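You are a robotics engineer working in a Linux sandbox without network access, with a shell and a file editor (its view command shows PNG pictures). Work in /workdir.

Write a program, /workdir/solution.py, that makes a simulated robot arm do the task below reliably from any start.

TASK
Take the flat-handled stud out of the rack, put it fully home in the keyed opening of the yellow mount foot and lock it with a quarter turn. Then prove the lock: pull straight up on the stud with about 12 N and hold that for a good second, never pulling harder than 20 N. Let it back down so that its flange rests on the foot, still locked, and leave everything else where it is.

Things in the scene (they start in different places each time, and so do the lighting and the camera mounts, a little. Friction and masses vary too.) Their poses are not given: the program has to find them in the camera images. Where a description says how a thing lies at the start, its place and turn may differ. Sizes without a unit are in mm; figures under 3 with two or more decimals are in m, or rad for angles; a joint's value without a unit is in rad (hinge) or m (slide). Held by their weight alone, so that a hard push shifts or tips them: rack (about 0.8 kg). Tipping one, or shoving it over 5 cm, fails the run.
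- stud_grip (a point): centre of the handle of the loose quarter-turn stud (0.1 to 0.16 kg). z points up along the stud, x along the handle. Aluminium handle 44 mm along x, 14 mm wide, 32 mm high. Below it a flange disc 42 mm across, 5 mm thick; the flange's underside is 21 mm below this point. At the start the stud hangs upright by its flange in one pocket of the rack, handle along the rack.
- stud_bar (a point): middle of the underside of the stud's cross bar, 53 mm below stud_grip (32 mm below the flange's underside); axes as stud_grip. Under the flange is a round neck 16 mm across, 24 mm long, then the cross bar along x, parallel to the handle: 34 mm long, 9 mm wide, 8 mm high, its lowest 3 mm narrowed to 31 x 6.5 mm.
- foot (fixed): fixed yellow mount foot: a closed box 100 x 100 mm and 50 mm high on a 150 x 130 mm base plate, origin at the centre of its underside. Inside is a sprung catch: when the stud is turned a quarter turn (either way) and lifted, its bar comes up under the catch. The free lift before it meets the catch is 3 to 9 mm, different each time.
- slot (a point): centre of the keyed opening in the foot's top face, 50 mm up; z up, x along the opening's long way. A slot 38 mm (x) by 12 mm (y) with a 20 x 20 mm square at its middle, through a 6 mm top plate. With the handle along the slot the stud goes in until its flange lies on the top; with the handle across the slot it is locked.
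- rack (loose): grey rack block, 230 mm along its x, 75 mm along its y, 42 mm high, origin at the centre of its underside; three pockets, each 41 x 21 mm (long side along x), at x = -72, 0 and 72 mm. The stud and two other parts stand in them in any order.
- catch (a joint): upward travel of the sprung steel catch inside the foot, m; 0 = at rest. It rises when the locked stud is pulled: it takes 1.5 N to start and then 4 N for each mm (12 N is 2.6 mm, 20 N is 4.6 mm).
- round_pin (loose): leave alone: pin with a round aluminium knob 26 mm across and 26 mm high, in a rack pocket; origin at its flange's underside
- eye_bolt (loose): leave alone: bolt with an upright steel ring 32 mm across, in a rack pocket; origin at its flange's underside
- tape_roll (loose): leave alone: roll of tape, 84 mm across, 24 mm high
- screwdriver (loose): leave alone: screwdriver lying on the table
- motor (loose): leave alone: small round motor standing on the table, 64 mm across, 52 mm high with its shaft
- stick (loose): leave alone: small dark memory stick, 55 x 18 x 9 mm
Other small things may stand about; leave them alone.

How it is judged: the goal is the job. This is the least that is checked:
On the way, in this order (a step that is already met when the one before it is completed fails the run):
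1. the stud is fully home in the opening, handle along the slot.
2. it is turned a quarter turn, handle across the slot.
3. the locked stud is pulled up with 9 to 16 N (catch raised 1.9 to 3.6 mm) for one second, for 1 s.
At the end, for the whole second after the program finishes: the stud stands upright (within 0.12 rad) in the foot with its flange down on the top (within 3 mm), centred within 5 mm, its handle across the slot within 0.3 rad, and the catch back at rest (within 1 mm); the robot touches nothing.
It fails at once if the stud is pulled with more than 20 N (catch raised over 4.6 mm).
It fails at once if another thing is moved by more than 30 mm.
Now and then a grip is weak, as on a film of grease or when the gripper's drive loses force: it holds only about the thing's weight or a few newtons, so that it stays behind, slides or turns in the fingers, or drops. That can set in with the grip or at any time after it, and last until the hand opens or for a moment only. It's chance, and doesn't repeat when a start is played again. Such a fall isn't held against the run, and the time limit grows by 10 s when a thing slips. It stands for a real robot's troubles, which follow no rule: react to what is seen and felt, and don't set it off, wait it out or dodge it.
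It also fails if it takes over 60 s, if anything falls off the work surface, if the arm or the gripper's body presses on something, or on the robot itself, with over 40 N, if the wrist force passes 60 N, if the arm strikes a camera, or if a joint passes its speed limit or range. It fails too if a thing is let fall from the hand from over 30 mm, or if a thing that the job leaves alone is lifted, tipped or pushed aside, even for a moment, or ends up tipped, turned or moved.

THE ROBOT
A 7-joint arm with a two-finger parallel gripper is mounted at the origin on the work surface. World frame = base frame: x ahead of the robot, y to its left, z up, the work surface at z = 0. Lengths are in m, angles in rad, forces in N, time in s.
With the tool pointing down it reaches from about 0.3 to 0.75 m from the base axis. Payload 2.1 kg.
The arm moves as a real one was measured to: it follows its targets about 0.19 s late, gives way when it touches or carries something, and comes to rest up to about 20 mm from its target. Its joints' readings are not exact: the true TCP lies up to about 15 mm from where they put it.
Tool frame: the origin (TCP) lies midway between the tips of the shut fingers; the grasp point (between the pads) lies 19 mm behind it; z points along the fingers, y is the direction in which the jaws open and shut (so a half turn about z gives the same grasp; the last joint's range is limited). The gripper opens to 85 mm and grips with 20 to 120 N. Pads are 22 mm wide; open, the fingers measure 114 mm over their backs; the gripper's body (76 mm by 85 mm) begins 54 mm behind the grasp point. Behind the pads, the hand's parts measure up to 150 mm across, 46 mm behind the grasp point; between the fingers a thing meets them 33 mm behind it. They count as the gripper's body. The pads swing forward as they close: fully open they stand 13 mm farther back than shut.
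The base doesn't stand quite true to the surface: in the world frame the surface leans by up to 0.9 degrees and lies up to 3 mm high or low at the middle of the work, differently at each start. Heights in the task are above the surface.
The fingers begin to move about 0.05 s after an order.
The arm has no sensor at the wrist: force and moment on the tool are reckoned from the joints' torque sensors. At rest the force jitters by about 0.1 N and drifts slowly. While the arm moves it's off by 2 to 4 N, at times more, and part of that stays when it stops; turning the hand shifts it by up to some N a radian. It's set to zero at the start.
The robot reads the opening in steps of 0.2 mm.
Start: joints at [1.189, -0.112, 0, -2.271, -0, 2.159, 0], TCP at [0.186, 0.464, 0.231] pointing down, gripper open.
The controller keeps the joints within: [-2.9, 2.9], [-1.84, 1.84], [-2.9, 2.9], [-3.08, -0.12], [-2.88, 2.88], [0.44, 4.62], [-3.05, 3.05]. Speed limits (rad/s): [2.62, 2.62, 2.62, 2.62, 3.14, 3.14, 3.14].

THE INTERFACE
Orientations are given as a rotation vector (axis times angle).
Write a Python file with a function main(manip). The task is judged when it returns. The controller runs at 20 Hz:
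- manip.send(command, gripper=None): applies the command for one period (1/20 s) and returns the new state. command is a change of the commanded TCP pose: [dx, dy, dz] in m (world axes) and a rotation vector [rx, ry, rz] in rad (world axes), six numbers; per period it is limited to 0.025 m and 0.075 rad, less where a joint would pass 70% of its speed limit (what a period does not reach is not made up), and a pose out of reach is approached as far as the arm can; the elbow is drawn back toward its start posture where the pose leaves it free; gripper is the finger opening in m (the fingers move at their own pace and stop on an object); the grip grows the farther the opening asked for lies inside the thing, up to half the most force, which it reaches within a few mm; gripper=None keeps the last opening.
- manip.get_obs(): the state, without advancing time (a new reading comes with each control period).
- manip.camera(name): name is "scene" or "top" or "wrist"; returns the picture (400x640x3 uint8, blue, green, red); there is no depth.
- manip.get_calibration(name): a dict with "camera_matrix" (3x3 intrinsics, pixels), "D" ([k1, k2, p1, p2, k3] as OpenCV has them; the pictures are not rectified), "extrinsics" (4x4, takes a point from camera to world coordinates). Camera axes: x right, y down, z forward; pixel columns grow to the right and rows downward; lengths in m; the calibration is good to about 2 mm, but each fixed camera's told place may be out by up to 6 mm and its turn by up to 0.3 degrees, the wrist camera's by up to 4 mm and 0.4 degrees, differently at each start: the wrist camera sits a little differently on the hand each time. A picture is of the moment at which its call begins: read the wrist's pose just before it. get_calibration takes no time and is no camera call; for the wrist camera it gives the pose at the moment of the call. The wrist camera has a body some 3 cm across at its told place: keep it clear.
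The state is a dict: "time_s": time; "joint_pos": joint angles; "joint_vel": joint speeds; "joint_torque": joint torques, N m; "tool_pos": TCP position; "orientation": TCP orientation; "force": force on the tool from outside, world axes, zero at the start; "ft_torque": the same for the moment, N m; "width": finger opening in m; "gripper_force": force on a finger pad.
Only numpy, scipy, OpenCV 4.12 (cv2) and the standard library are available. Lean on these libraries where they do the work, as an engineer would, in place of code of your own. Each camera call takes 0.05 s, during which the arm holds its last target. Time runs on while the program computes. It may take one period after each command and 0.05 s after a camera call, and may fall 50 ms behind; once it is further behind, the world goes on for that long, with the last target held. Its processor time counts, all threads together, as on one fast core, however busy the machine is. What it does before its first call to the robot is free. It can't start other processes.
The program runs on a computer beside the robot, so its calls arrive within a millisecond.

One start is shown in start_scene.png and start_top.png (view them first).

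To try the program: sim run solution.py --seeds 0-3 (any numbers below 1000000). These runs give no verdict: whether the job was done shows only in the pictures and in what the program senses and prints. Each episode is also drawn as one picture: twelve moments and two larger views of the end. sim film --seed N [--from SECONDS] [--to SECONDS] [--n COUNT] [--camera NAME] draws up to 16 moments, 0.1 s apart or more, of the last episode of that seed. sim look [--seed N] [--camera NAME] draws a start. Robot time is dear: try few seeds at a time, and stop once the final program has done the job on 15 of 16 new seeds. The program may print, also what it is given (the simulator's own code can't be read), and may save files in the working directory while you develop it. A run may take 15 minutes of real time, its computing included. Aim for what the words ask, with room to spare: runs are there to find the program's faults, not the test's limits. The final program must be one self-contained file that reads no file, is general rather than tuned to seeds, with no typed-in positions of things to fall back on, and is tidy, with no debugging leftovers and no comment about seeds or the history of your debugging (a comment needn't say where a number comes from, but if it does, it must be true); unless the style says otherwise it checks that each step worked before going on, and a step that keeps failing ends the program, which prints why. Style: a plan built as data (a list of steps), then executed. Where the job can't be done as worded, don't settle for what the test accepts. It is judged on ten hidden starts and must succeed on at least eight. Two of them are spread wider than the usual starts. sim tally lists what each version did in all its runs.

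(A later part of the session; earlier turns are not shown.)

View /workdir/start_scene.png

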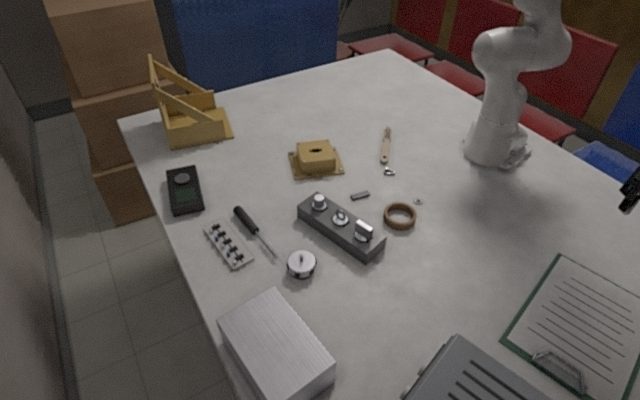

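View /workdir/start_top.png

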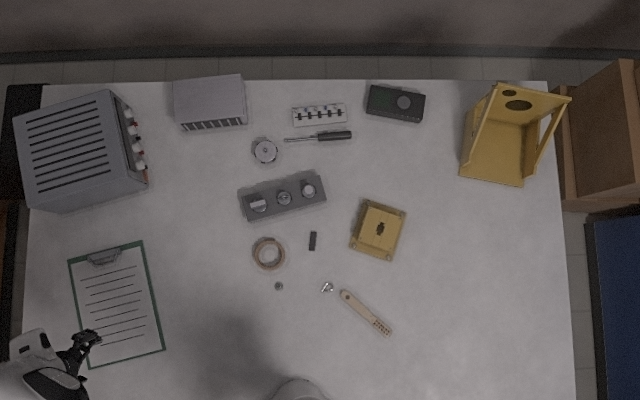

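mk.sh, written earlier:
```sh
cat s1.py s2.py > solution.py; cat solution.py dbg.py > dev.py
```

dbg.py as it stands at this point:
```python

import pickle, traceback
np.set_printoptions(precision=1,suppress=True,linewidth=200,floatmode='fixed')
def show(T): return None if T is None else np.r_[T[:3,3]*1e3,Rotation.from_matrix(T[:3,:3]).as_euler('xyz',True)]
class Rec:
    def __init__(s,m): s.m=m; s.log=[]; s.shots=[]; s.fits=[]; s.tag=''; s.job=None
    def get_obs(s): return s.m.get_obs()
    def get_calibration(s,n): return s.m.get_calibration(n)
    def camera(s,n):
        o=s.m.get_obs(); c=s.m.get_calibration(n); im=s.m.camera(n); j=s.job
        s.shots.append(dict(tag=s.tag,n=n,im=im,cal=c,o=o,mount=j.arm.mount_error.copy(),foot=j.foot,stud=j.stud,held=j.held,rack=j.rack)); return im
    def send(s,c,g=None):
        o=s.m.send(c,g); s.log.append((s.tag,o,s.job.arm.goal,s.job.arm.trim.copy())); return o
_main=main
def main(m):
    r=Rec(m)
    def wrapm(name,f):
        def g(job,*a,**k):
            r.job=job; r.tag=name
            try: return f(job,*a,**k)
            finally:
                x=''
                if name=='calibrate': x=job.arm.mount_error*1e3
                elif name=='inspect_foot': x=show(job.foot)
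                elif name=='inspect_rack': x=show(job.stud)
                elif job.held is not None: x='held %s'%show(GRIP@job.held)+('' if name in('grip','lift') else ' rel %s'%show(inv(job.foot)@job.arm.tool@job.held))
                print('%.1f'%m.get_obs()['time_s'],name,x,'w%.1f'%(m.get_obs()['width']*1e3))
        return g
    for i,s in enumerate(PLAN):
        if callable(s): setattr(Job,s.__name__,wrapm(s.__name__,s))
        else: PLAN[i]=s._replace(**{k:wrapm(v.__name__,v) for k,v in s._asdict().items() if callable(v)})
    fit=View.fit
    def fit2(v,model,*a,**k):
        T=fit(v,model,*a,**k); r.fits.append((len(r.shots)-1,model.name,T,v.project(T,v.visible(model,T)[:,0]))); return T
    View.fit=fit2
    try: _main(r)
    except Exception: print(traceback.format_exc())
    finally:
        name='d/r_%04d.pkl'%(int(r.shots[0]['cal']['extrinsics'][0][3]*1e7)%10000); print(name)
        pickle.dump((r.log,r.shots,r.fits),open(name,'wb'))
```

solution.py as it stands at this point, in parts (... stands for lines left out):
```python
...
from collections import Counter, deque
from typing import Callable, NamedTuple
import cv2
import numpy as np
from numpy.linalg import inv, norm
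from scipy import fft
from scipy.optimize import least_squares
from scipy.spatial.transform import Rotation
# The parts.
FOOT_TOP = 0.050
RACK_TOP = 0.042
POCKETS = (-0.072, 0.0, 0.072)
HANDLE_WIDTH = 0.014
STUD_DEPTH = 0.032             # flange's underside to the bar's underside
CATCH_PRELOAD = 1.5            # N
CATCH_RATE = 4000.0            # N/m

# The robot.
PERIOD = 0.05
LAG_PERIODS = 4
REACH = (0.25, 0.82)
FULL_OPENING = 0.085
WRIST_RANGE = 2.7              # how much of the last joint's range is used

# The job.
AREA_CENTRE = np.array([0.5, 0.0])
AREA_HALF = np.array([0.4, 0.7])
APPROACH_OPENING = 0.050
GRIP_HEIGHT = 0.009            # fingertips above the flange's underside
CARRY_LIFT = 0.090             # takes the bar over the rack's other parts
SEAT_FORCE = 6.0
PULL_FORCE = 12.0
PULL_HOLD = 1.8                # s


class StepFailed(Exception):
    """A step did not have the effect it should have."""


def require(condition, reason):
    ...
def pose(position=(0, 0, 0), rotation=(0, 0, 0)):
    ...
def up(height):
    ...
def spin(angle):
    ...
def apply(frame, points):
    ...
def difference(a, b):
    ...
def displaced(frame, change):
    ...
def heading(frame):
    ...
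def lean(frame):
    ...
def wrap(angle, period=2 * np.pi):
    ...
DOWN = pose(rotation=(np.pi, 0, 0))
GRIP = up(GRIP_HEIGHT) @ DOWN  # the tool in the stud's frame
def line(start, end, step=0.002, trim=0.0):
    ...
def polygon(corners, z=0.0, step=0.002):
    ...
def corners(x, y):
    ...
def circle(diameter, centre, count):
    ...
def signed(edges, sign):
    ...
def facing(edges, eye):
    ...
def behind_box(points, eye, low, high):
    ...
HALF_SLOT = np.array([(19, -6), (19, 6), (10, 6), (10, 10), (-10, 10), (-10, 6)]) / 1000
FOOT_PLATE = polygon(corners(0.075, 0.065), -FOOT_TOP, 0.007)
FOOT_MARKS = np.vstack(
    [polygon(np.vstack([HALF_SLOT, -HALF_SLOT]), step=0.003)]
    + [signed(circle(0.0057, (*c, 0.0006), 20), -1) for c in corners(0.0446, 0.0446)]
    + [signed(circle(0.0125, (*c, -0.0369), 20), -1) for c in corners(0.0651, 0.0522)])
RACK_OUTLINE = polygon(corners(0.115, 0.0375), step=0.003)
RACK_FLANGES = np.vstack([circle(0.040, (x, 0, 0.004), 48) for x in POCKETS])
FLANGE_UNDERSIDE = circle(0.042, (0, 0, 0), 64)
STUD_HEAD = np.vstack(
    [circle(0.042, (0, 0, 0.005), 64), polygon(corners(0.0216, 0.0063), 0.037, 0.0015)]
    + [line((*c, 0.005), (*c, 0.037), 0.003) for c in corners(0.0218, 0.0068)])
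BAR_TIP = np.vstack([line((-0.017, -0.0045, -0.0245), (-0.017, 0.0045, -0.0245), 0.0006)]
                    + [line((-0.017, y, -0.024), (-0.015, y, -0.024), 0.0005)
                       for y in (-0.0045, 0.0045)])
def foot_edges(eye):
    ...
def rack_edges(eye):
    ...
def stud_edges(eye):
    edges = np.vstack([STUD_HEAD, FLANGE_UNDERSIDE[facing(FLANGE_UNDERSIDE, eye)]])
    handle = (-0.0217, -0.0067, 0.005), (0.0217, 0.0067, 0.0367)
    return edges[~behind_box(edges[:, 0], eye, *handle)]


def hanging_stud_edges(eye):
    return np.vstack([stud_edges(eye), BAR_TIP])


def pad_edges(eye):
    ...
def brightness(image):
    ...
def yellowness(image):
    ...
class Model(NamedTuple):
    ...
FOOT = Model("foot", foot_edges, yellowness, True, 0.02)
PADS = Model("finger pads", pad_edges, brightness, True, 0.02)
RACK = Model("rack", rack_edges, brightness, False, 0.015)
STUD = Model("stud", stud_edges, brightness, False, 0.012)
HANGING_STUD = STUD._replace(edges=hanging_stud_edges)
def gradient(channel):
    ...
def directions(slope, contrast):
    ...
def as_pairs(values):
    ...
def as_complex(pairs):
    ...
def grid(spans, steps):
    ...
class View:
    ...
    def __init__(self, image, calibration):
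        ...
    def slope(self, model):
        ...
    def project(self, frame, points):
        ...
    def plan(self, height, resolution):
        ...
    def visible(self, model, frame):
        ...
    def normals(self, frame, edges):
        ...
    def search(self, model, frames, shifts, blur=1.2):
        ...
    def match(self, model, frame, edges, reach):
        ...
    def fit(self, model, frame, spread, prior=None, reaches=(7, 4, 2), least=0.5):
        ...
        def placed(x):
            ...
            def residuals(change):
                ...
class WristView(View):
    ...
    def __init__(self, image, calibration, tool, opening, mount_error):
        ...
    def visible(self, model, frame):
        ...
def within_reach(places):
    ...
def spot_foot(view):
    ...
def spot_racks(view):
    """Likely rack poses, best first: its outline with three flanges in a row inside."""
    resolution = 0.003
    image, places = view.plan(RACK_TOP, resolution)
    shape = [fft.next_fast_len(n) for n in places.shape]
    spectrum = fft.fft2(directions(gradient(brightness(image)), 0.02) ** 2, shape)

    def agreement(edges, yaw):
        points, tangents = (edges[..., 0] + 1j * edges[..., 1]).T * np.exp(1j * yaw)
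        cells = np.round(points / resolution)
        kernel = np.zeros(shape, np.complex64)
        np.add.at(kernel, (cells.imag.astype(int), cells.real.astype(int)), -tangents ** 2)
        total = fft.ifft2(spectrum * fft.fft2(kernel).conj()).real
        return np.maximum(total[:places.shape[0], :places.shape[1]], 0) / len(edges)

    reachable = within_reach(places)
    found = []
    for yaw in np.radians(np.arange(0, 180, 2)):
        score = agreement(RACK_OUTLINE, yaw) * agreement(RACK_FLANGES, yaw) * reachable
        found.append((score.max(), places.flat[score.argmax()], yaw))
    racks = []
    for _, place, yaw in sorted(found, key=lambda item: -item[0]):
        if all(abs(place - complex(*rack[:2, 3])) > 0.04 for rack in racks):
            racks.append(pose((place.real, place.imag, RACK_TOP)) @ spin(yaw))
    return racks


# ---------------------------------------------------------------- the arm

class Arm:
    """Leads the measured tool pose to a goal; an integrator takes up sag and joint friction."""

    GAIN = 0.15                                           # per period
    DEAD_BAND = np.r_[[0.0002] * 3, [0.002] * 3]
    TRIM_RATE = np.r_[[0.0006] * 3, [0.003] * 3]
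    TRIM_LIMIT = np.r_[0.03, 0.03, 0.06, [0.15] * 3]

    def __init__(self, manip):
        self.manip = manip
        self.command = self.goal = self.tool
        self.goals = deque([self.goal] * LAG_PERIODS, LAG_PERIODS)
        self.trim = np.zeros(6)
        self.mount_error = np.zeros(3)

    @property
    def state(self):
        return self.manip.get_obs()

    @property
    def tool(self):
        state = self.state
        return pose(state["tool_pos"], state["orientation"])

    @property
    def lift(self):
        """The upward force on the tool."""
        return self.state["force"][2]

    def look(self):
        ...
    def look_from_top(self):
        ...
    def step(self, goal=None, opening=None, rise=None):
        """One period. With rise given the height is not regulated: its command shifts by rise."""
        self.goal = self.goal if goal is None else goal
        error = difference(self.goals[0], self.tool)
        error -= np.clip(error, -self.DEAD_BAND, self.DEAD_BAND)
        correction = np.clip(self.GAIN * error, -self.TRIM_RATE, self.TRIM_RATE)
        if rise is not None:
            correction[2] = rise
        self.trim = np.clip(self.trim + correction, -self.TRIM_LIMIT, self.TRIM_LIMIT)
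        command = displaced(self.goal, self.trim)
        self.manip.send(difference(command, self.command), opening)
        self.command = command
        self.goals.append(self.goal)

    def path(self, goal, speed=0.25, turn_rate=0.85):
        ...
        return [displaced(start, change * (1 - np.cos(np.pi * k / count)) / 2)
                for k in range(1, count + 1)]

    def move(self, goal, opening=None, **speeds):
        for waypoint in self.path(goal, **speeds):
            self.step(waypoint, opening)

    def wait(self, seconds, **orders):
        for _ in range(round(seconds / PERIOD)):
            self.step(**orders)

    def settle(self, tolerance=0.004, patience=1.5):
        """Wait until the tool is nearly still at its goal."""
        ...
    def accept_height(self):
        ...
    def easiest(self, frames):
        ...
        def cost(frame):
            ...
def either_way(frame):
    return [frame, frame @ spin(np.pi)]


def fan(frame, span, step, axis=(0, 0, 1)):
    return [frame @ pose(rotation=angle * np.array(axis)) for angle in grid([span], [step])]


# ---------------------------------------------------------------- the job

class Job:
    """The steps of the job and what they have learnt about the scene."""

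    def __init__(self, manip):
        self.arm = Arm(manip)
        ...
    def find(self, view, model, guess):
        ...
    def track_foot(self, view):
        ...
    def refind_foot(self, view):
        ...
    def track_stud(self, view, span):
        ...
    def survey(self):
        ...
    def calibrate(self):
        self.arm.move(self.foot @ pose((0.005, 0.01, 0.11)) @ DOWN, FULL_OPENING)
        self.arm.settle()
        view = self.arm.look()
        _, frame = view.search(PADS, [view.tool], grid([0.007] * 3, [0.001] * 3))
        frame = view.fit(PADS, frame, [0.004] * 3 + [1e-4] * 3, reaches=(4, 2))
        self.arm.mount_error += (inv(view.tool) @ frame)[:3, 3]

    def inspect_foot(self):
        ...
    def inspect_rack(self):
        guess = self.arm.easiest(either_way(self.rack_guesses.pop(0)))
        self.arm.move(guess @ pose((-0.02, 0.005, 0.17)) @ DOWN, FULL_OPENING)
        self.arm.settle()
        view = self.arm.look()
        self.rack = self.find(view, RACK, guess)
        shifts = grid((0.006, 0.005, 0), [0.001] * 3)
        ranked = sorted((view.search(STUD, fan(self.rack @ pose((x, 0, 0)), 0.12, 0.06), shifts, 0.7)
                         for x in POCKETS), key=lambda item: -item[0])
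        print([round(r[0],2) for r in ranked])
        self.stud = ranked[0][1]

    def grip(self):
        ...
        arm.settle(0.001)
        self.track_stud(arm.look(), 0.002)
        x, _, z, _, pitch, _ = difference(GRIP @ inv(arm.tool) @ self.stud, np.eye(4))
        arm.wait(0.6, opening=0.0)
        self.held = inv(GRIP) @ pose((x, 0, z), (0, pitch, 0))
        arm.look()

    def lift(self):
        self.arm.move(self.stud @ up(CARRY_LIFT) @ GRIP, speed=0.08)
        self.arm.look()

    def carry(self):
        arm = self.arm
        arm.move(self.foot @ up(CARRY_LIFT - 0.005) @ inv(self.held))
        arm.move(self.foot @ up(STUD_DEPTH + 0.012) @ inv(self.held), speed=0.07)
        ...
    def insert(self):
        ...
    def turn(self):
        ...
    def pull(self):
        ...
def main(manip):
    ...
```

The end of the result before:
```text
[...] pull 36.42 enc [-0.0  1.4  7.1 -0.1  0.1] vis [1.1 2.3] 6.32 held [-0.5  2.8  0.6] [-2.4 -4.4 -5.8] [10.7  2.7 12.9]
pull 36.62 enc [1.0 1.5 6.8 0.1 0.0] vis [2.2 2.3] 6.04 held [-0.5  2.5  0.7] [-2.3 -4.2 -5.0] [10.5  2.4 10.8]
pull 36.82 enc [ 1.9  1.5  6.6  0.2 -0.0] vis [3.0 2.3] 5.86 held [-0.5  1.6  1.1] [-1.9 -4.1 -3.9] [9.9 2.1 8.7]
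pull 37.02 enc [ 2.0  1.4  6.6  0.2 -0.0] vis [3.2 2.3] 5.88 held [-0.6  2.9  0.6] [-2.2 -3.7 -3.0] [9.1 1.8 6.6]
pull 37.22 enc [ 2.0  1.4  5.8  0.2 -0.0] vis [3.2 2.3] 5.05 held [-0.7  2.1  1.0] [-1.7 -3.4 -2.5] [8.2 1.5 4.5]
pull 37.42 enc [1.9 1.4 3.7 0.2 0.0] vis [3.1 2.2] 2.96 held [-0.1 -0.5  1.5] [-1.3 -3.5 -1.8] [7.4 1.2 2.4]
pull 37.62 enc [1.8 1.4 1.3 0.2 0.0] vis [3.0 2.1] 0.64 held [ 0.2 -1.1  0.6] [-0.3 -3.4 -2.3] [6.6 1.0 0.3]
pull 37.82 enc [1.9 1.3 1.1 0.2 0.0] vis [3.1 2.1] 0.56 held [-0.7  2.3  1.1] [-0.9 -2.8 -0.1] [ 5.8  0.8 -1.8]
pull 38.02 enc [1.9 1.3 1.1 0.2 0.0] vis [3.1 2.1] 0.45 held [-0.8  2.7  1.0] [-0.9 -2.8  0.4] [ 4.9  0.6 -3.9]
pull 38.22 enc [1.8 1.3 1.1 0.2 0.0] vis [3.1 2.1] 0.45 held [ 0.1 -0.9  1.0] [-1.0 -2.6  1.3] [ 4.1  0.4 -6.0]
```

```bash
cd /workdir; rm d/r_9804.pkl; cat > p2_.py <<'E'

def main(m):
    np.set_printoptions(precision=1,suppress=True,linewidth=200,floatmode='fixed')
    class A(Arm):
        kp=0; dith=0; n=0; per=2
        def step(self, goal=None, opening=None, rise=None):
            self.goal = self.goal if goal is None else goal
            error = difference(self.goals[0], self.tool); self.err.append(error.copy()); self.F.append(self.state['force'])
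            error -= np.clip(error, -self.DEAD_BAND, self.DEAD_BAND)
            self.trim = self.trim+np.clip(self.GAIN * error, -self.TRIM_RATE, self.TRIM_RATE)
            self.n+=1
            d=np.zeros(6); d[:3]=self.dith*np.array([(1,1,-1,-1)[self.n%4],(1,-1,-1,1)[self.n%4]*.5,(1,-1)[self.n%2]*.5])
            lim=np.r_[[.004]*3,[.02]*3]
            command = displaced(self.goal, self.trim+np.clip(self.kp*error*[1,1,1,.5,.5,.5],-lim,lim)+d)
            self.manip.send(difference(command, self.command), opening); self.command = command; self.goals.append(self.goal)
    a=A(m); a.err=[]; a.F=[]
    P=[pose((.55,.15,.22))@DOWN,pose((.5,.05,.22))@DOWN]
    a.move(P[1])
    for ki,kp,di in[(.15,0,0),(.15,1,0),(.25,1.5,0),(.15,2,0),(.12,0,.004),(.15,.8,.004),(.15,.8,.007)]:
        a.GAIN,a.kp,a.dith=ki,kp,di
        for T in P:
            a.move(T); a.move(up(-.04)@T,speed=.07); a.err=[]; a.wait(1.2); e1=np.array(a.err)*1e3; a.err=[]; a.F=[]
            a.move(up(-.075)@T,speed=.03); e2=np.array(a.err)*1e3
            print(ki,kp,di,'settle',norm(e1[::3,:2],axis=1),'desc',norm(e2[::3,:2],axis=1),'rot',norm(e1[-1,3:]).round(),'F',np.diff(a.F,axis=0).std(0))
E
cat solution.py p2_.py > p2.py; sim run p2.py --seeds 7-8 | grep -v drawn
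```

```text
seed 7: ran (55.85 s)
  peaks (forces smoothed over 0.04 s; joint_speed as a share of its limit): {'wrist_N': 2.72, 'joint_speed': 0.32}
  printed:
    0.15 0 0 settle [5.2 4.8 4.0 4.3 4.0 2.6 1.6 1.7] desc [1.8 1.9 2.5 3.2 4.0 4.0 2.9 1.5] rot 11.0 F [0.5 0.4 0.4]
    0.15 0 0 settle [8.9 7.9 5.5 3.2 1.6 1.1 1.1 1.1] desc [1.0 1.0 0.8 0.5 1.3 1.4 1.1 1.0] rot 9.0 F [0.2 0.3 0.4]
    0.15 1 0 settle [1.6 1.8 0.5 0.8 1.3 1.7 1.8 1.8] desc [1.7 1.6 1.4 0.7 0.9 2.7 2.6 1.5] rot 5.0 F [0.3 0.4 0.4]
    0.15 1 0 settle [5.4 2.9 2.2 1.5 0.9 0.7 0.6 0.6] desc [0.5 0.5 0.4 0.6 1.0 1.2 0.8 0.3] rot 5.0 F [0.4 0.4 0.3]
    0.25 1.5 0 settle [2.5 0.2 1.5 0.2 1.1 1.8 1.9 2.0] desc [1.5 1.3 0.5 1.4 2.0 2.9 1.0 1.5] rot 3.0 F [0.4 0.2 0.4]
    0.25 1.5 0 settle [4.8 2.9 2.5 0.4 0.8 1.3 1.3 1.2] desc [1.1 1.0 0.3 1.9 3.4 0.9 0.6 0.7] rot 5.0 F [0.5 0.4 0.5]
    0.15 2 0 settle [2.5 1.1 1.7 1.4 2.6 2.6 2.6 2.5] desc [2.5 2.1 0.9 1.0 2.7 1.7 0.6 0.9] rot 7.0 F [0.4 0.4 0.3]
    0.15 2 0 settle [5.0 4.1 4.0 1.3 1.2 1.7 1.7 1.4] desc [1.4 1.6 0.8 1.6 2.7 1.7 0.1 1.9] rot 6.0 F [0.3 0.3 0.5]
    0.12 0 0.004 settle [5.0 5.4 5.0 5.6 6.2 4.8 2.3 0.5] desc [0.6 1.4 2.3 2.5 3.1 3.6 4.0 3.4] rot 9.0 F [0.6 0.5 0.5]
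    0.12 0 0.004 settle [8.4 8.1 6.0 3.8 2.2 1.8 1.3 0.9] desc [0.6 0.7 0.9 0.7 1.2 1.2 1.6 1.8] rot 13.0 F [0.5 0.5 0.6]
    0.15 0.8 0.004 settle [2.4 2.5 1.9 2.5 2.7 2.0 1.6 1.1] desc [0.6 0.2 0.2 0.5 1.5 2.6 2.2 1.5] rot 7.0 F [0.5 0.4 0.5]
    0.15 0.8 0.004 settle [5.4 2.2 1.9 1.2 1.4 1.5 1.0 0.7] desc [0.7 0.6 0.3 1.0 1.6 1.5 1.3 1.2] rot 5.0 F [0.6 0.4 0.5]
    0.15 0.8 0.007 settle [1.9 3.3 2.2 1.8 2.4 2.0 0.9 0.7] desc [0.3 0.6 1.0 1.3 0.7 1.0 1.9 2.0] rot 5.0 F [0.7 0.9 0.7]
    0.15 0.8 0.007 settle [3.1 1.1 1.4 2.0 2.6 1.6 1.1 1.1] desc [0.6 0.7 1.4 1.5 0.8 1.7 1.5 1.1] rot 7.0 F [0.8 0.5 0.8]
seed 8: ran (55.85 s)
  peaks (forces smoothed over 0.04 s; joint_speed as a share of its limit): {'wrist_N': 2.74, 'joint_speed': 0.32}
  printed:
    0.15 0 0 settle [5.2 4.8 4.0 4.3 4.0 2.6 1.6 1.7] desc [1.8 1.9 2.5 3.2 4.0 4.0 2.9 1.5] rot 11.0 F [0.3 0.4 0.5]
    0.15 0 0 settle [8.9 7.9 5.6 3.2 1.6 1.1 1.1 1.1] desc [1.0 1.0 0.8 0.5 1.3 1.4 1.1 1.0] rot 9.0 F [0.5 0.5 0.4]
    0.15 1 0 settle [1.6 1.8 0.5 0.8 1.3 1.7 1.8 1.8] desc [1.7 1.6 1.4 0.7 0.9 2.7 2.6 1.5] rot 5.0 F [0.4 0.4 0.4]
    0.15 1 0 settle [5.4 2.9 2.2 1.5 0.9 0.7 0.6 0.6] desc [0.5 0.5 0.4 0.7 1.0 1.2 0.8 0.3] rot 5.0 F [0.3 0.4 0.3]
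    0.25 1.5 0 settle [2.6 0.2 1.5 0.1 1.1 1.8 1.9 1.9] desc [1.5 1.3 0.4 1.4 2.0 2.9 0.9 1.5] rot 3.0 F [0.4 0.5 0.4]
    0.25 1.5 0 settle [4.8 2.9 2.5 0.4 0.8 1.3 1.3 1.1] desc [1.1 1.1 0.4 1.9 3.4 0.8 0.6 0.7] rot 5.0 F [0.6 0.5 0.4]
    0.15 2 0 settle [2.5 1.1 1.8 1.4 2.6 2.6 2.6 2.5] desc [2.5 2.1 0.9 1.0 2.7 1.6 0.6 0.9] rot 7.0 F [0.4 0.4 0.4]
    0.15 2 0 settle [5.0 4.1 4.0 1.3 1.2 1.7 1.7 1.3] desc [1.3 1.6 0.7 1.6 2.8 1.7 0.1 1.9] rot 6.0 F [0.4 0.4 0.4]
    0.12 0 0.004 settle [5.0 5.5 5.0 5.6 6.2 4.8 2.3 0.5] desc [0.6 1.4 2.3 2.5 3.1 3.6 4.0 3.3] rot 9.0 F [0.6 0.5 0.5]
    0.12 0 0.004 settle [8.4 8.1 6.0 3.8 2.2 1.8 1.3 0.9] desc [0.6 0.7 0.9 0.7 1.2 1.2 1.6 1.8] rot 13.0 F [0.5 0.5 0.5]
    0.15 0.8 0.004 settle [2.4 2.5 1.9 2.4 2.7 2.0 1.6 1.1] desc [0.6 0.2 0.2 0.5 1.5 2.6 2.1 1.5] rot 7.0 F [0.5 0.4 0.4]
    0.15 0.8 0.004 settle [5.4 2.2 1.9 1.2 1.4 1.5 1.0 0.7] desc [0.7 0.6 0.3 1.0 1.6 1.4 1.3 1.2] rot 5.0 F [0.5 0.5 0.6]
    0.15 0.8 0.007 settle [2.0 3.3 2.2 1.8 2.4 2.0 0.9 0.7] desc [0.3 0.6 1.0 1.3 0.7 1.0 1.9 2.0] rot 5.0 F [0.6 0.7 0.6]
    0.15 0.8 0.007 settle [3.1 1.1 1.3 2.0 2.6 1.6 1.1 1.1] desc [0.6 0.7 1.4 1.5 0.8 1.6 1.5 1.1] rot 7.0 F [0.8 0.5 0.6]
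2 run
```

```bash
cd /workdir; python3 - <<'E'
s=open('s1.py').read()
s=s.replace("CATCH_RATE = 4000.0            # N/m","CATCH_RATE = 3600.0            # N/m as the joints read it: the spring and the arm's own flex\nMOST_FREE_LIFT = 0.009")
s=s.replace("SEAT_FORCE = 6.0\nPULL_FORCE = 12.0\n","SEAT_FORCE = 6.0               # N\nPULL_FORCE = 12.0              # N\nPULL_LIMIT = 16.5              # N; a pull is broken off here\n")
s=s.replace("    return edges[~behind_box(edges[:, 0], eye, *handle)]","    return edges[~behind_box(edges[:, 0], eye, *handle)] * STUD_SCALE")
s=s.replace("[stud_edges(eye), BAR_TIP]","[stud_edges(eye), BAR_TIP * STUD_SCALE]")
s=s.replace("FLANGE_UNDERSIDE = c","STUD_SCALE = 1.015   # the stud's edges show slightly outside its stated size\nFLANGE_UNDERSIDE = c")
open('s1.py','w').write(s)
s=open('s2.py').read()
s=s[:s.index("# ---------------------------------------------------------------- the job")]
s=s.replace("an integrator takes up sag and joint friction","a PI loop takes up sag and joint friction")
s=s.replace("    GAIN = 0.15                                           # per period\n","    INTEGRAL_GAIN = 0.15   # per period\n    PUSH_GAIN = np.r_[[1.0] * 3, [0.5] * 3]\n    PUSH_LIMIT = np.r_[0.004, 0.004, 0.0, [0.02] * 3]\n")
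s=s.replace("self.GAIN","self.INTEGRAL_GAIN").replace("0.03, 0.03, 0.06","0.03, 0.03, 0.075")
s=s.replace("        command = displaced(self.goal, self.trim)\n","        push = np.clip(self.PUSH_GAIN * error, -self.PUSH_LIMIT, self.PUSH_LIMIT)\n        command = displaced(self.goal, self.trim + push)\n")
s=s.replace('''    def lift(self):
        """The upward force on the tool."""
''','''    def upward_force(self):
''')
s=s.replace('''    def wait(self''','''    def creep(self, goal, speed=0.025):
        """Move at a steady speed: sliding joints follow better than ones that start and stop."""
        start, change = self.goal, difference(goal, self.goal)
        count = int(max(norm(change[:3]) / speed, norm(change[3:]) / 0.5) / PERIOD) + 1
        for k in range(1, count + 1):
            self.step(displaced(start, change * k / count))
            require(self.upward_force < 12, "the hand met something on its way")

    def wait(self''')
s=s.replace('''        self.goal = self.goal if goal is None else goal
''','''        if goal is not None:
            self.goal = goal if rise is None else up(self.goal[2, 3] - goal[2, 3]) @ goal
''')
open('s2.py','w').write(s)
E
cat > s3.py <<'E'
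# ---------------------------------------------------------------- the job

class PullGauge:
    """The pull on the catch while the hand rises, by force and by the catch's travel.

    The hand follows its command freely until the bar meets the catch and hardly at all after.
    That knee gives both the travel's zero and a fresh zero for the drifting force reading.
    """

    def __init__(self, arm):
        self.arm = arm
        self.seat = arm.tool[2, 3]
        self.samples = []
        self.contact = self.zero = None

    def read(self):
        lift, force = self.arm.tool[2, 3] - self.seat, self.arm.upward_force
        if lift > 0.0008:
            self.samples.append((lift - 0.45 * self.arm.command[2, 3], lift, force))
        if not self.samples:
            return 0.0, 0.0
        leads, lifts, forces = np.transpose(self.samples)
        if self.contact is None:
            require(lift < MOST_FREE_LIFT + 0.002, "the hand rose without feeling the catch")
            knee = leads.argmax()
            zero = np.median(forces[max(0, knee - 6):knee + 1])
            if leads[knee] - leads[-1] < 0.001 or zero - force < 1.5:
                return zero - force, 0.0
            self.contact, self.zero = lifts[knee], zero
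        return self.zero - forces[-3:].mean(), CATCH_PRELOAD + CATCH_RATE * (lift - self.contact)


class Job:
    """The actions of the job and what they have learnt about the scene."""

    def __init__(self, manip):
        self.arm = Arm(manip)
        self.rack_guesses = []
        self.foot = self.rack = None
        self.stud = None        # its world pose when last seen standing free
        self.held = None        # its pose in the tool frame while gripped
        self.in_foot = self.proven = False

    # Measuring.

    @staticmethod
    def find(view, model, guess):
        shifts = grid((0.036, 0.036, 0.008), (0.003, 0.003, 0.008))
        _, frame = view.search(model, fan(guess, 0.12, 0.03), shifts, blur=2.5)
        return view.fit(model, frame, (0.01, 0.01, 0.01, 0.01, 0.01, 0.05))

    def track_foot(self, view, span=0.0):
        frame = self.foot
        if span:
            _, frame = view.search(FOOT, [frame], grid([span] * 3, (0.002, 0.002, 0.004)), 2.5)
        self.foot = view.fit(FOOT, frame, (0.004, 0.004, 0.004, 0.001, 0.001, 0.02), least=0.4)

    def track_stud(self, view, span, turn=0.12):
        shifts = grid((span, span, 0.002), (0.0007, 0.0007, 0.002))
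        _, frame = view.search(STUD, fan(self.stud, turn, 0.04), shifts)
        self.stud = view.fit(STUD, frame, (0.003, 0.003, 0.001, 0.003, 0.003, 0.05), reaches=(3, 2))

    def gripping(self):
        return abs(self.arm.state["width"] - HANDLE_WIDTH) < 0.004

    def track_held(self, view, model):
        """Measure the stud in the fingers; return whether it has slid or swung there."""
        require(self.gripping(), "the stud slipped out of the fingers")
        expected = view.tool @ self.held
        same, _ = view.search(model, [expected], grid((0.001, 0, 0.002), (0.0005, 1, 0.001)))
        swung = [f @ up(-0.022) for f in fan(expected @ up(0.022), 0.4, 0.04, (0, 1, 0))]
        other, frame = view.search(model, swung, grid((0.004, 0, 0.012), (0.0007, 1, 0.0015)) - (0, 0, 0.008))
        moved = other > same + 0.12
        print("   same %.2f other %.2f" % (same, other), show(inv(expected) @ frame)[[0, 2, 4]])  # DEBUG
        frame = view.fit(model, frame if moved else expected,
                         (0.0005, 0.0002, 0.0005, 0.001, 0.005, 0.001), reaches=(2,), least=0.35)
        self.held = inv(view.tool) @ frame
        return moved

    def height_over(self, seat):
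        return (inv(seat) @ self.arm.tool @ self.held)[2, 3]

    # Moves with the stud in hand.

    def bring(self, target, **speeds):
        for waypoint in self.arm.path(target @ inv(self.held), **speeds):
            self.arm.step(waypoint)
            require(self.gripping(), "the stud slipped out of the fingers")

    def seat_on(self, seat, zero):
        """Lower the stud until its flange lies on seat, circling if it snags on the way."""
        arm = self.arm
        heights = deque(maxlen=5)
        snagged = 0
        try:
            for _ in range(round(9 / PERIOD)):
                require(self.gripping(), "the stud slipped out of the fingers")
                heights.append(self.height_over(seat))
                force = arm.upward_force - zero
                stopped = (len(heights) == heights.maxlen and np.ptp(heights) < 0.0006
                           and force > 0.7 * SEAT_FORCE)
                entered = heights[-1] < STUD_DEPTH / 2
                if stopped and entered:
                    arm.wait(0.2, rise=0.001)
                    return
                snagged = 0 if entered else snagged + (stopped or snagged > 0)
                stir = min(0.004, 0.00015 * snagged) * np.exp(0.3j * snagged)
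                arm.step(seat @ pose((stir.real, stir.imag, 0)) @ inv(self.held),
                         rise=np.clip(0.0003 * (force - SEAT_FORCE), -0.0011, 0.0011))
            raise StepFailed("the stud would not go home")
        finally:
            print("   seat h %.1f" % (heights[-1] * 1e3 if heights else -99), "snag", snagged)  # DEBUG
            arm.accept_height()

    # The actions of the plan.

    def survey(self):
        view = self.arm.look_from_top()
        self.foot = self.arm.easiest(either_way(spot_foot(view)))
        self.rack_guesses = spot_racks(view)

    def calibrate(self):
        """From above the foot, find the wrist camera's mounting error from the finger pads."""
        self.arm.move(self.foot @ pose((0.005, 0.01, 0.11)) @ DOWN, FULL_OPENING)
        self.arm.settle()
        view = self.arm.look()
        _, frame = view.search(PADS, [view.tool], grid([0.007] * 3, [0.001] * 3))
        frame = view.fit(PADS, frame, [0.004] * 3 + [1e-4] * 3, reaches=(4, 2))
        self.arm.mount_error += (inv(view.tool) @ frame)[:3, 3]

    def inspect_foot(self):
        self.foot = self.find(self.arm.look(), FOOT, self.foot)

    def inspect_rack(self):
        require(self.rack_guesses, "nothing else looks like the rack")
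        guess = self.arm.easiest(either_way(self.rack_guesses.pop(0)))
        self.arm.move(guess @ pose((-0.02, 0.005, 0.17)) @ DOWN, FULL_OPENING)
        self.arm.settle()
        view = self.arm.look()
        self.rack = self.find(view, RACK, guess)
        shifts = grid((0.006, 0.005, 0.003), (0.001, 0.001, 0.003))
        pockets = [f for x in POCKETS for f in fan(self.rack @ pose((x, 0, 0)), 0.12, 0.06)]
        score, self.stud = view.search(STUD, pockets, shifts, blur=0.7)
        print("  ", [round(float(view.search(STUD, pockets[i:i + 5], shifts, 0.7)[0]), 2) for i in (0, 5, 10)])  # DEBUG
        require(score > 0.35, "no pocket shows the stud")

    def grip(self):
        arm = self.arm
        arm.move(self.stud @ up(0.04) @ GRIP, APPROACH_OPENING)
        arm.settle()
        self.track_stud(arm.look(), 0.006)
        arm.creep(self.stud @ GRIP)
        arm.settle(0.0015, patience=0.8)
        view = arm.look()
        self.track_stud(view, 0.002)
        arm.wait(0.6, opening=0.0)
        require(self.gripping(), "the fingers did not close on the handle")
        # The jaws centre and square the handle, and leave the rest of its pose as it was.
        x, _, z, _, pitch, _ = difference(GRIP @ inv(arm.tool) @ self.stud, np.eye(4))
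        self.held = inv(GRIP) @ pose((x, 0, z), (0, pitch, 0))
        self.unloaded = arm.upward_force

    def lift(self):
        self.bring(self.stud @ up(CARRY_LIFT), speed=0.09)
        require(not self.track_held(self.arm.look(), HANGING_STUD), "the stud slid in the fingers")

    def carry(self):
        self.foot = self.arm.easiest(either_way(self.foot))
        self.bring(self.foot @ up(CARRY_LIFT + RACK_TOP - FOOT_TOP))

    def insert(self):
        arm = self.arm
        self.bring(self.foot @ up(STUD_DEPTH + 0.022))
        arm.settle(0.006)
        view = arm.look()
        self.track_foot(view, 0.012)
        self.track_held(view, HANGING_STUD)
        arm.creep(self.foot @ up(STUD_DEPTH + 0.008) @ inv(self.held), 0.022)
        self.unloaded = arm.upward_force
        self.seat_on(self.foot, self.unloaded)
        view = arm.look()
        self.track_foot(view)
        self.track_held(view, STUD)
        require(self.height_over(self.foot) < 0.004, "the flange is not down on the foot")
        self.in_foot = True

    def turn(self):
        arm = self.arm
        across = either_way(self.foot @ spin(np.pi / 2))
        near = [f for f in across if abs(wrap(heading(f) - heading(arm.tool))) < 1.9]
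        self.locked = inv(self.foot) @ arm.easiest(near)
        for waypoint in arm.path(self.foot @ self.locked @ inv(self.held)):
            arm.step(waypoint, rise=0)
        arm.wait(0.4, rise=0)
        view = arm.look()
        self.track_foot(view, 0.004)
        require(not self.track_held(view, STUD), "the stud slid in the fingers")
        miss = difference(view.tool @ self.held, self.foot @ self.locked)
        require(norm(miss[3:]) < 0.1, "the handle is not across the slot")

    def pull(self):
        arm = self.arm
        gauge = PullGauge(arm)
        centred = self.foot @ self.locked @ inv(self.held)
        steady = 0.0
        for _ in range(round(12 / PERIOD)):
            felt, sprung = gauge.read()
            self.unloaded = self.unloaded if gauge.zero is None else gauge.zero
            require(self.gripping() and abs(felt - sprung) < 6, "the stud slipped in the pull")
            require(max(felt, sprung) < PULL_LIMIT, "the pull grew too strong")
            shortfall = PULL_FORCE - (felt + sprung) / 2
            steady = steady + PERIOD if abs(shortfall) < 1.5 else 0.0
            if steady >= PULL_HOLD:
                print(f"held the pull: {felt:.1f} N by force, {sprung:.1f} N by catch travel")
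                print("   free lift %.1f" % (gauge.contact * 1e3))  # DEBUG
                self.proven = True
                return
            arm.step(centred, rise=0.0005 * np.sign(shortfall) * (abs(shortfall) > 0.7))
        raise StepFailed("the pull did not become steady")

    def set_down(self):
        """Put a stud that is still in the fingers down where it is: in the foot or its pocket."""
        if self.held is not None and self.gripping():
            seat = self.stud
            if self.in_foot:
                seat = self.foot @ spin(heading(inv(self.foot) @ self.arm.goal @ self.held))
            self.seat_on(seat, self.unloaded)

    def let_go(self):
        arm = self.arm
        arm.accept_height()
        arm.wait(0.4, opening=APPROACH_OPENING)
        require(arm.state["width"] > 2 * HANDLE_WIDTH, "the fingers did not open")
        self.held = None
        arm.move(up(0.045) @ arm.goal, speed=0.07)
        arm.settle()

    def find_again(self):
        raise NotImplementedError

    def verify(self):
        view = self.arm.look()
        self.track_foot(view, 0.004)
        self.stud = self.foot @ self.locked
        self.track_stud(view, 0.006, turn=0.4)
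        miss = difference(self.stud, self.foot @ self.locked)
        print("   final", miss[:3] * 1e3, np.degrees(miss[3:]))  # DEBUG
        require(norm(miss[:2]) < 0.004 and miss[2] < 0.004 and abs(miss[5]) < 0.2,
                "the stud is not resting locked in the middle of the foot")
E
cat > s4.py <<'E'


# ---------------------------------------------------------------- the plan

class Step(NamedTuple):
    name: str
    action: Callable
    unless: str = ""         # the Job flag that makes the step needless
    recovery: tuple = ()     # the actions to take when the step fails
    resume: str = ""         # the step to go on from after them, if not the same


REGRIP = {"recovery": (Job.set_down, Job.let_go, Job.find_again), "resume": "grip the stud"}
PLAN = [
    Step("survey the table", Job.survey),
    Step("calibrate the wrist camera", Job.calibrate),
    Step("measure the foot", Job.inspect_foot),
    Step("find the stud in the rack", Job.inspect_rack),
    Step("grip the stud", Job.grip, **REGRIP),
    Step("lift it out", Job.lift, unless="in_foot", **REGRIP),
    Step("carry it to the foot", Job.carry, unless="in_foot", **REGRIP),
    Step("put it home", Job.insert, unless="in_foot"),
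    Step("turn it a quarter", Job.turn, **REGRIP),
    Step("prove the lock", Job.pull, unless="proven", **REGRIP),
    Step("let it back down", Job.set_down),
    Step("let go", Job.let_go),
    Step("check the result", Job.verify, recovery=(Job.find_again,), resume="grip the stud"),
]
TRIES = 3


def execute(plan, job):
    names = [step.name for step in plan]
    failures = Counter()
    index = 0
    while index < len(plan):
        step = plan[index]
        try:
            if not (step.unless and getattr(job, step.unless)):
                step.action(job)
            index += 1
        except StepFailed as failure:
            print(f"could not {step.name}: {failure}")
            failures[step.name] += 1
            require(failures[step.name] < TRIES, f"'{step.name}' failed {TRIES} times")
            for action in step.recovery:
                action(job)
            index = names.index(step.resume or step.name)


def main(manip):
    cv2.setNumThreads(1)
    try:
        execute(PLAN, Job(manip))
        print("done: the stud is locked in the foot and the lock is proven")
    except StepFailed as failure:
        print(f"giving up: {failure}")
E
python3 - <<'E'
s=open('s3.py').read()
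s=s.replace('''        raise NotImplementedError
''','''        view = self.arm.look()
        if self.in_foot:
            self.track_foot(view, 0.006)
            self.stud = self.foot @ spin(heading(inv(self.foot) @ view.tool))
        self.track_stud(view, 0.006, turn=0.4)
''')
open('s3.py','w').write(s)
s=open('dbg.py').read()
s=s.replace("im=im,cal","im=im if len(s.shots)<45 else None,cal")
s=s.replace("for k,v in s._asdict().items() if callable(v)})","for k,v in s._asdict().items() if callable(v)},recovery=tuple(wrapm(v.__name__,v) for v in s.recovery))")
s=s.replace("show(GRIP@job.held)","show(GRIP@job.held)[[0,1,2,4]]")
open('dbg.py','w').write(s)
E
echo 'cat s1.py s2.py s3.py s4.py | grep -v "# DEBUG" > solution.py; cat s1.py s2.py s3.py s4.py dbg.py > dev.py' > mk.sh; sh mk.sh; rm d/r_*; sim run dev.py --seeds 3-8 | grep -v drawn
```

```text
seed 3: ran (26.36 s, 0.61 s of it while the program computed)
  peaks (forces smoothed over 0.04 s; joint_speed as a share of its limit): {'wrist_N': 5.48, 'joint_speed': 0.34}
  printed:
    0.3 survey  w85.3
    5.5 calibrate [-1.8  1.9 -3.4] w84.9
    5.6 inspect_foot [ 572.1 -352.1   49.8   -1.4   -0.6    3.9] w84.9
       [0.31, 0.64, 0.26]
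    8.0 inspect_rack [577.5  79.0  41.5  -0.4   0.2  71.4] w84.9
    13.3 grip  w37.0
    could not grip the stud: the fingers did not close on the handle
    13.3 set_down  w37.0
    14.9 let_go  w50.0
    15.0 find_again  w50.0
    19.1 grip  w38.1
    could not grip the stud: the fingers did not close on the handle
    19.1 set_down  w38.1
    21.1 let_go  w50.0
    21.2 find_again  w50.0
    25.1 grip  w38.1
    could not grip the stud: the fingers did not close on the handle
    giving up: 'grip the stud' failed 3 times
    d/r_9762.pkl
seed 4: ran (34.73 s, 0.57 s of it while the program computed)
  peaks (forces smoothed over 0.04 s; joint_speed as a share of its limit): {'wrist_N': 14.22, 'joint_speed': 0.41}
  printed:
    0.3 survey  w85.3
    3.8 calibrate [-2.6  2.0  1.5] w84.9
    3.9 inspect_foot [540.1 284.6  55.1   0.0  -0.3 -24.6] w84.9
       [0.76, 0.33, 0.22]
    7.8 inspect_rack [ 595.6 -219.2   47.9    0.0   -0.6 -120.2] w84.9
    13.2 grip held [ 1.0 -0.0 -3.6 -0.0] w13.2
       same 0.57 other 0.58 [-1.4  1.0  0.0]
    14.2 lift held [ 0.5  0.0 -3.5  0.1] w13.2
    16.3 carry held [ 0.5  0.0 -3.5  0.1] rel [-1.5 -4.5 80.2  0.9 -0.6 -0.3] w13.2
       same 0.56 other 0.58 [ 1.0  1.0 -4.6]
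       seat h -3.9 snag 0
       same 0.56 other 0.59 [ 0.9 -0.5 -2.3]
    20.7 insert held [-0.2  0.1 -3.4  0.3] rel [ 1.0  0.6 -4.5  0.1 -0.2 -0.2] w13.2
       same 0.53 other 0.56 [  8.8 -17.8 -18.3]
    23.0 turn held [-0.2  0.2 -3.3  0.3] rel [ 0.8 -0.2 -4.7 -0.1 -0.4 91.5] w13.2
    held the pull: 11.9 N by force, 12.6 N by catch travel
       free lift 6.2
    29.1 pull held [-0.2  0.2 -3.3  0.3] rel [-0.3  0.1  4.6  0.1  0.2 89.9] w13.2
       seat h -4.4 snag 0
    31.9 set_down held [-0.2  0.2 -3.3  0.3] rel [ 0.3  0.1 -4.4 -0.1 -0.1 89.9] w13.2
    33.3 let_go  w50.0
       final [ 3.7 -1.1 -2.0] [ 0.0 -0.0 -2.7]
    33.4 verify  w50.0
    done: the stud is locked in the foot and the lock is proven
    d/r_5294.pkl
seed 5: ran (27.28 s, 0.63 s of it while the program computed)
  peaks (forces smoothed over 0.04 s; joint_speed as a share of its limit): {'wrist_N': 7.95, 'joint_speed': 0.32}
  printed:
    0.3 survey  w85.3
    5.2 calibrate [-4.1  1.3 -0.6] w84.9
    5.4 inspect_foot [ 521.1 -310.2   48.3   -0.3   -0.2  -13.2] w84.9
       [0.42, 0.28, 0.68]
    9.0 inspect_rack [560.7 345.5  45.9  -0.1  -0.0  81.4] w84.9
    14.4 grip  w37.0
    could not grip the stud: the fingers did not close on the handle
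    14.4 set_down  w37.0
    16.2 let_go  w50.0
    16.3 find_again  w50.0
    20.3 grip  w37.4
    could not grip the stud: the fingers did not close on the handle
    20.3 set_down  w37.4
    22.6 let_go  w50.0
    22.7 find_again  w50.0
    26.0 grip  w38.3
    could not grip the stud: the fingers did not close on the handle
    giving up: 'grip the stud' failed 3 times
    d/r_9804.pkl
seed 6: ran (23.76 s, 0.56 s of it while the program computed)
  peaks (forces smoothed over 0.04 s; joint_speed as a share of its limit): {'wrist_N': 12.15, 'joint_speed': 0.28}
  printed:
    0.3 survey  w85.3
    4.1 calibrate [-1.6  0.8 -4.7] w84.9
    4.2 inspect_foot [554.1  36.8  54.6  -0.5   0.1  -7.9] w84.9
       [0.42, 0.3, 0.66]
    6.9 inspect_rack [ 492.9 -368.8   47.2   -0.1   -0.7  -93.7] w84.9
    12.4 grip held [-3.3 -0.0 -3.7  0.3] w13.0
       same 0.44 other 0.60 [ 3.5 -0.5  0.0]
    13.5 lift held [-0.0 -0.1 -4.5  0.4] w13.0
    could not lift it out: the stud slid in the fingers
       seat h 11.5 snag 0
    22.5 set_down held [-0.0 -0.1 -4.5  0.4] rel [  -4.6 -409.0   -2.1   -0.0   -0.2  -85.7] w13.0
    giving up: the stud would not go home
    d/r_7756.pkl
seed 7: ran (34.29 s, 0.54 s of it while the program computed)
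  peaks (forces smoothed over 0.04 s; joint_speed as a share of its limit): {'wrist_N': 14.72, 'joint_speed': 0.43}
  printed:
    0.3 survey  w85.3
    4.8 calibrate [-1.7  3.1 -2.8] w84.9
    4.9 inspect_foot [ 481.4 -240.3   50.5    0.2   -0.7  -16.3] w84.9
       [0.33, 0.7, 0.2]
    7.9 inspect_rack [618.3 122.9  47.1  -0.5  -0.6  89.0] w84.9
    13.1 grip held [ 0.2 -0.0 -3.7  0.2] w13.0
       same 0.60 other 0.60 [-0.7  2.5  0.0]
    14.2 lift held [ 0.0  0.0 -3.4  0.2] w13.0
    16.4 carry held [ 0.0  0.0 -3.4  0.2] rel [-4.9  2.1 82.7  0.3 -0.0  0.2] w13.0
       same 0.61 other 0.61 [-0.7  1.0  0.0]
       seat h -3.0 snag 0
       same 0.63 other 0.61 [0.0 1.0 0.0]
    20.6 insert held [-0.3  0.3 -3.6  0.3] rel [ 2.3 -0.8 -3.2  0.0 -0.2  0.3] w13.0
       same 0.58 other 0.60 [ 1.6 -0.5 -2.3]
    22.9 turn held [-0.1  0.2 -3.6  0.3] rel [  1.6   0.3  -4.0   0.4  -0.3 -91.4] w13.0
    held the pull: 12.4 N by force, 12.3 N by catch travel
       free lift 4.8
    29.0 pull held [-0.1  0.2 -3.6  0.3] rel [ -1.1   0.2   3.9  -0.3   0.1 -89.9] w13.0
       seat h -4.0 snag 0
    31.5 set_down held [-0.1  0.2 -3.6  0.3] rel [  1.6   0.2  -4.0   0.5  -0.1 -89.9] w13.0
    32.9 let_go  w50.0
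       final [ 1.2  0.6 -3.4] [-0.0 -0.0  1.6]
    33.0 verify  w50.0
    done: the stud is locked in the foot and the lock is proven
    d/r_0482.pkl
seed 8: ran (25.81 s, 0.61 s of it while the program computed)
  peaks (forces smoothed over 0.04 s; joint_speed as a share of its limit): {'wrist_N': 7.63, 'joint_speed': 0.28}
  printed:
    0.3 survey  w85.3
    3.9 calibrate [-0.5  3.7 -3.1] w84.9
    4.0 inspect_foot [609.8 170.4  51.3  -0.4  -0.2  15.5] w84.9
       [0.42, 0.65, 0.31]
    7.1 inspect_rack [ 501.0 -279.4   43.1    0.1   -0.2 -101.6] w84.9
    12.6 grip  w41.2
    could not grip the stud: the fingers did not close on the handle
    12.6 set_down  w41.2
    14.4 let_go  w50.0
    14.6 find_again  w50.0
    18.5 grip  w40.1
    could not grip the stud: the fingers did not close on the handle
    18.5 set_down  w40.1
    20.4 let_go  w50.0
    20.6 find_again  w50.0
    24.5 grip  w38.1
    could not grip the stud: the fingers did not close on the handle
    giving up: 'grip the stud' failed 3 times
    d/r_9784.pkl
6 run
```

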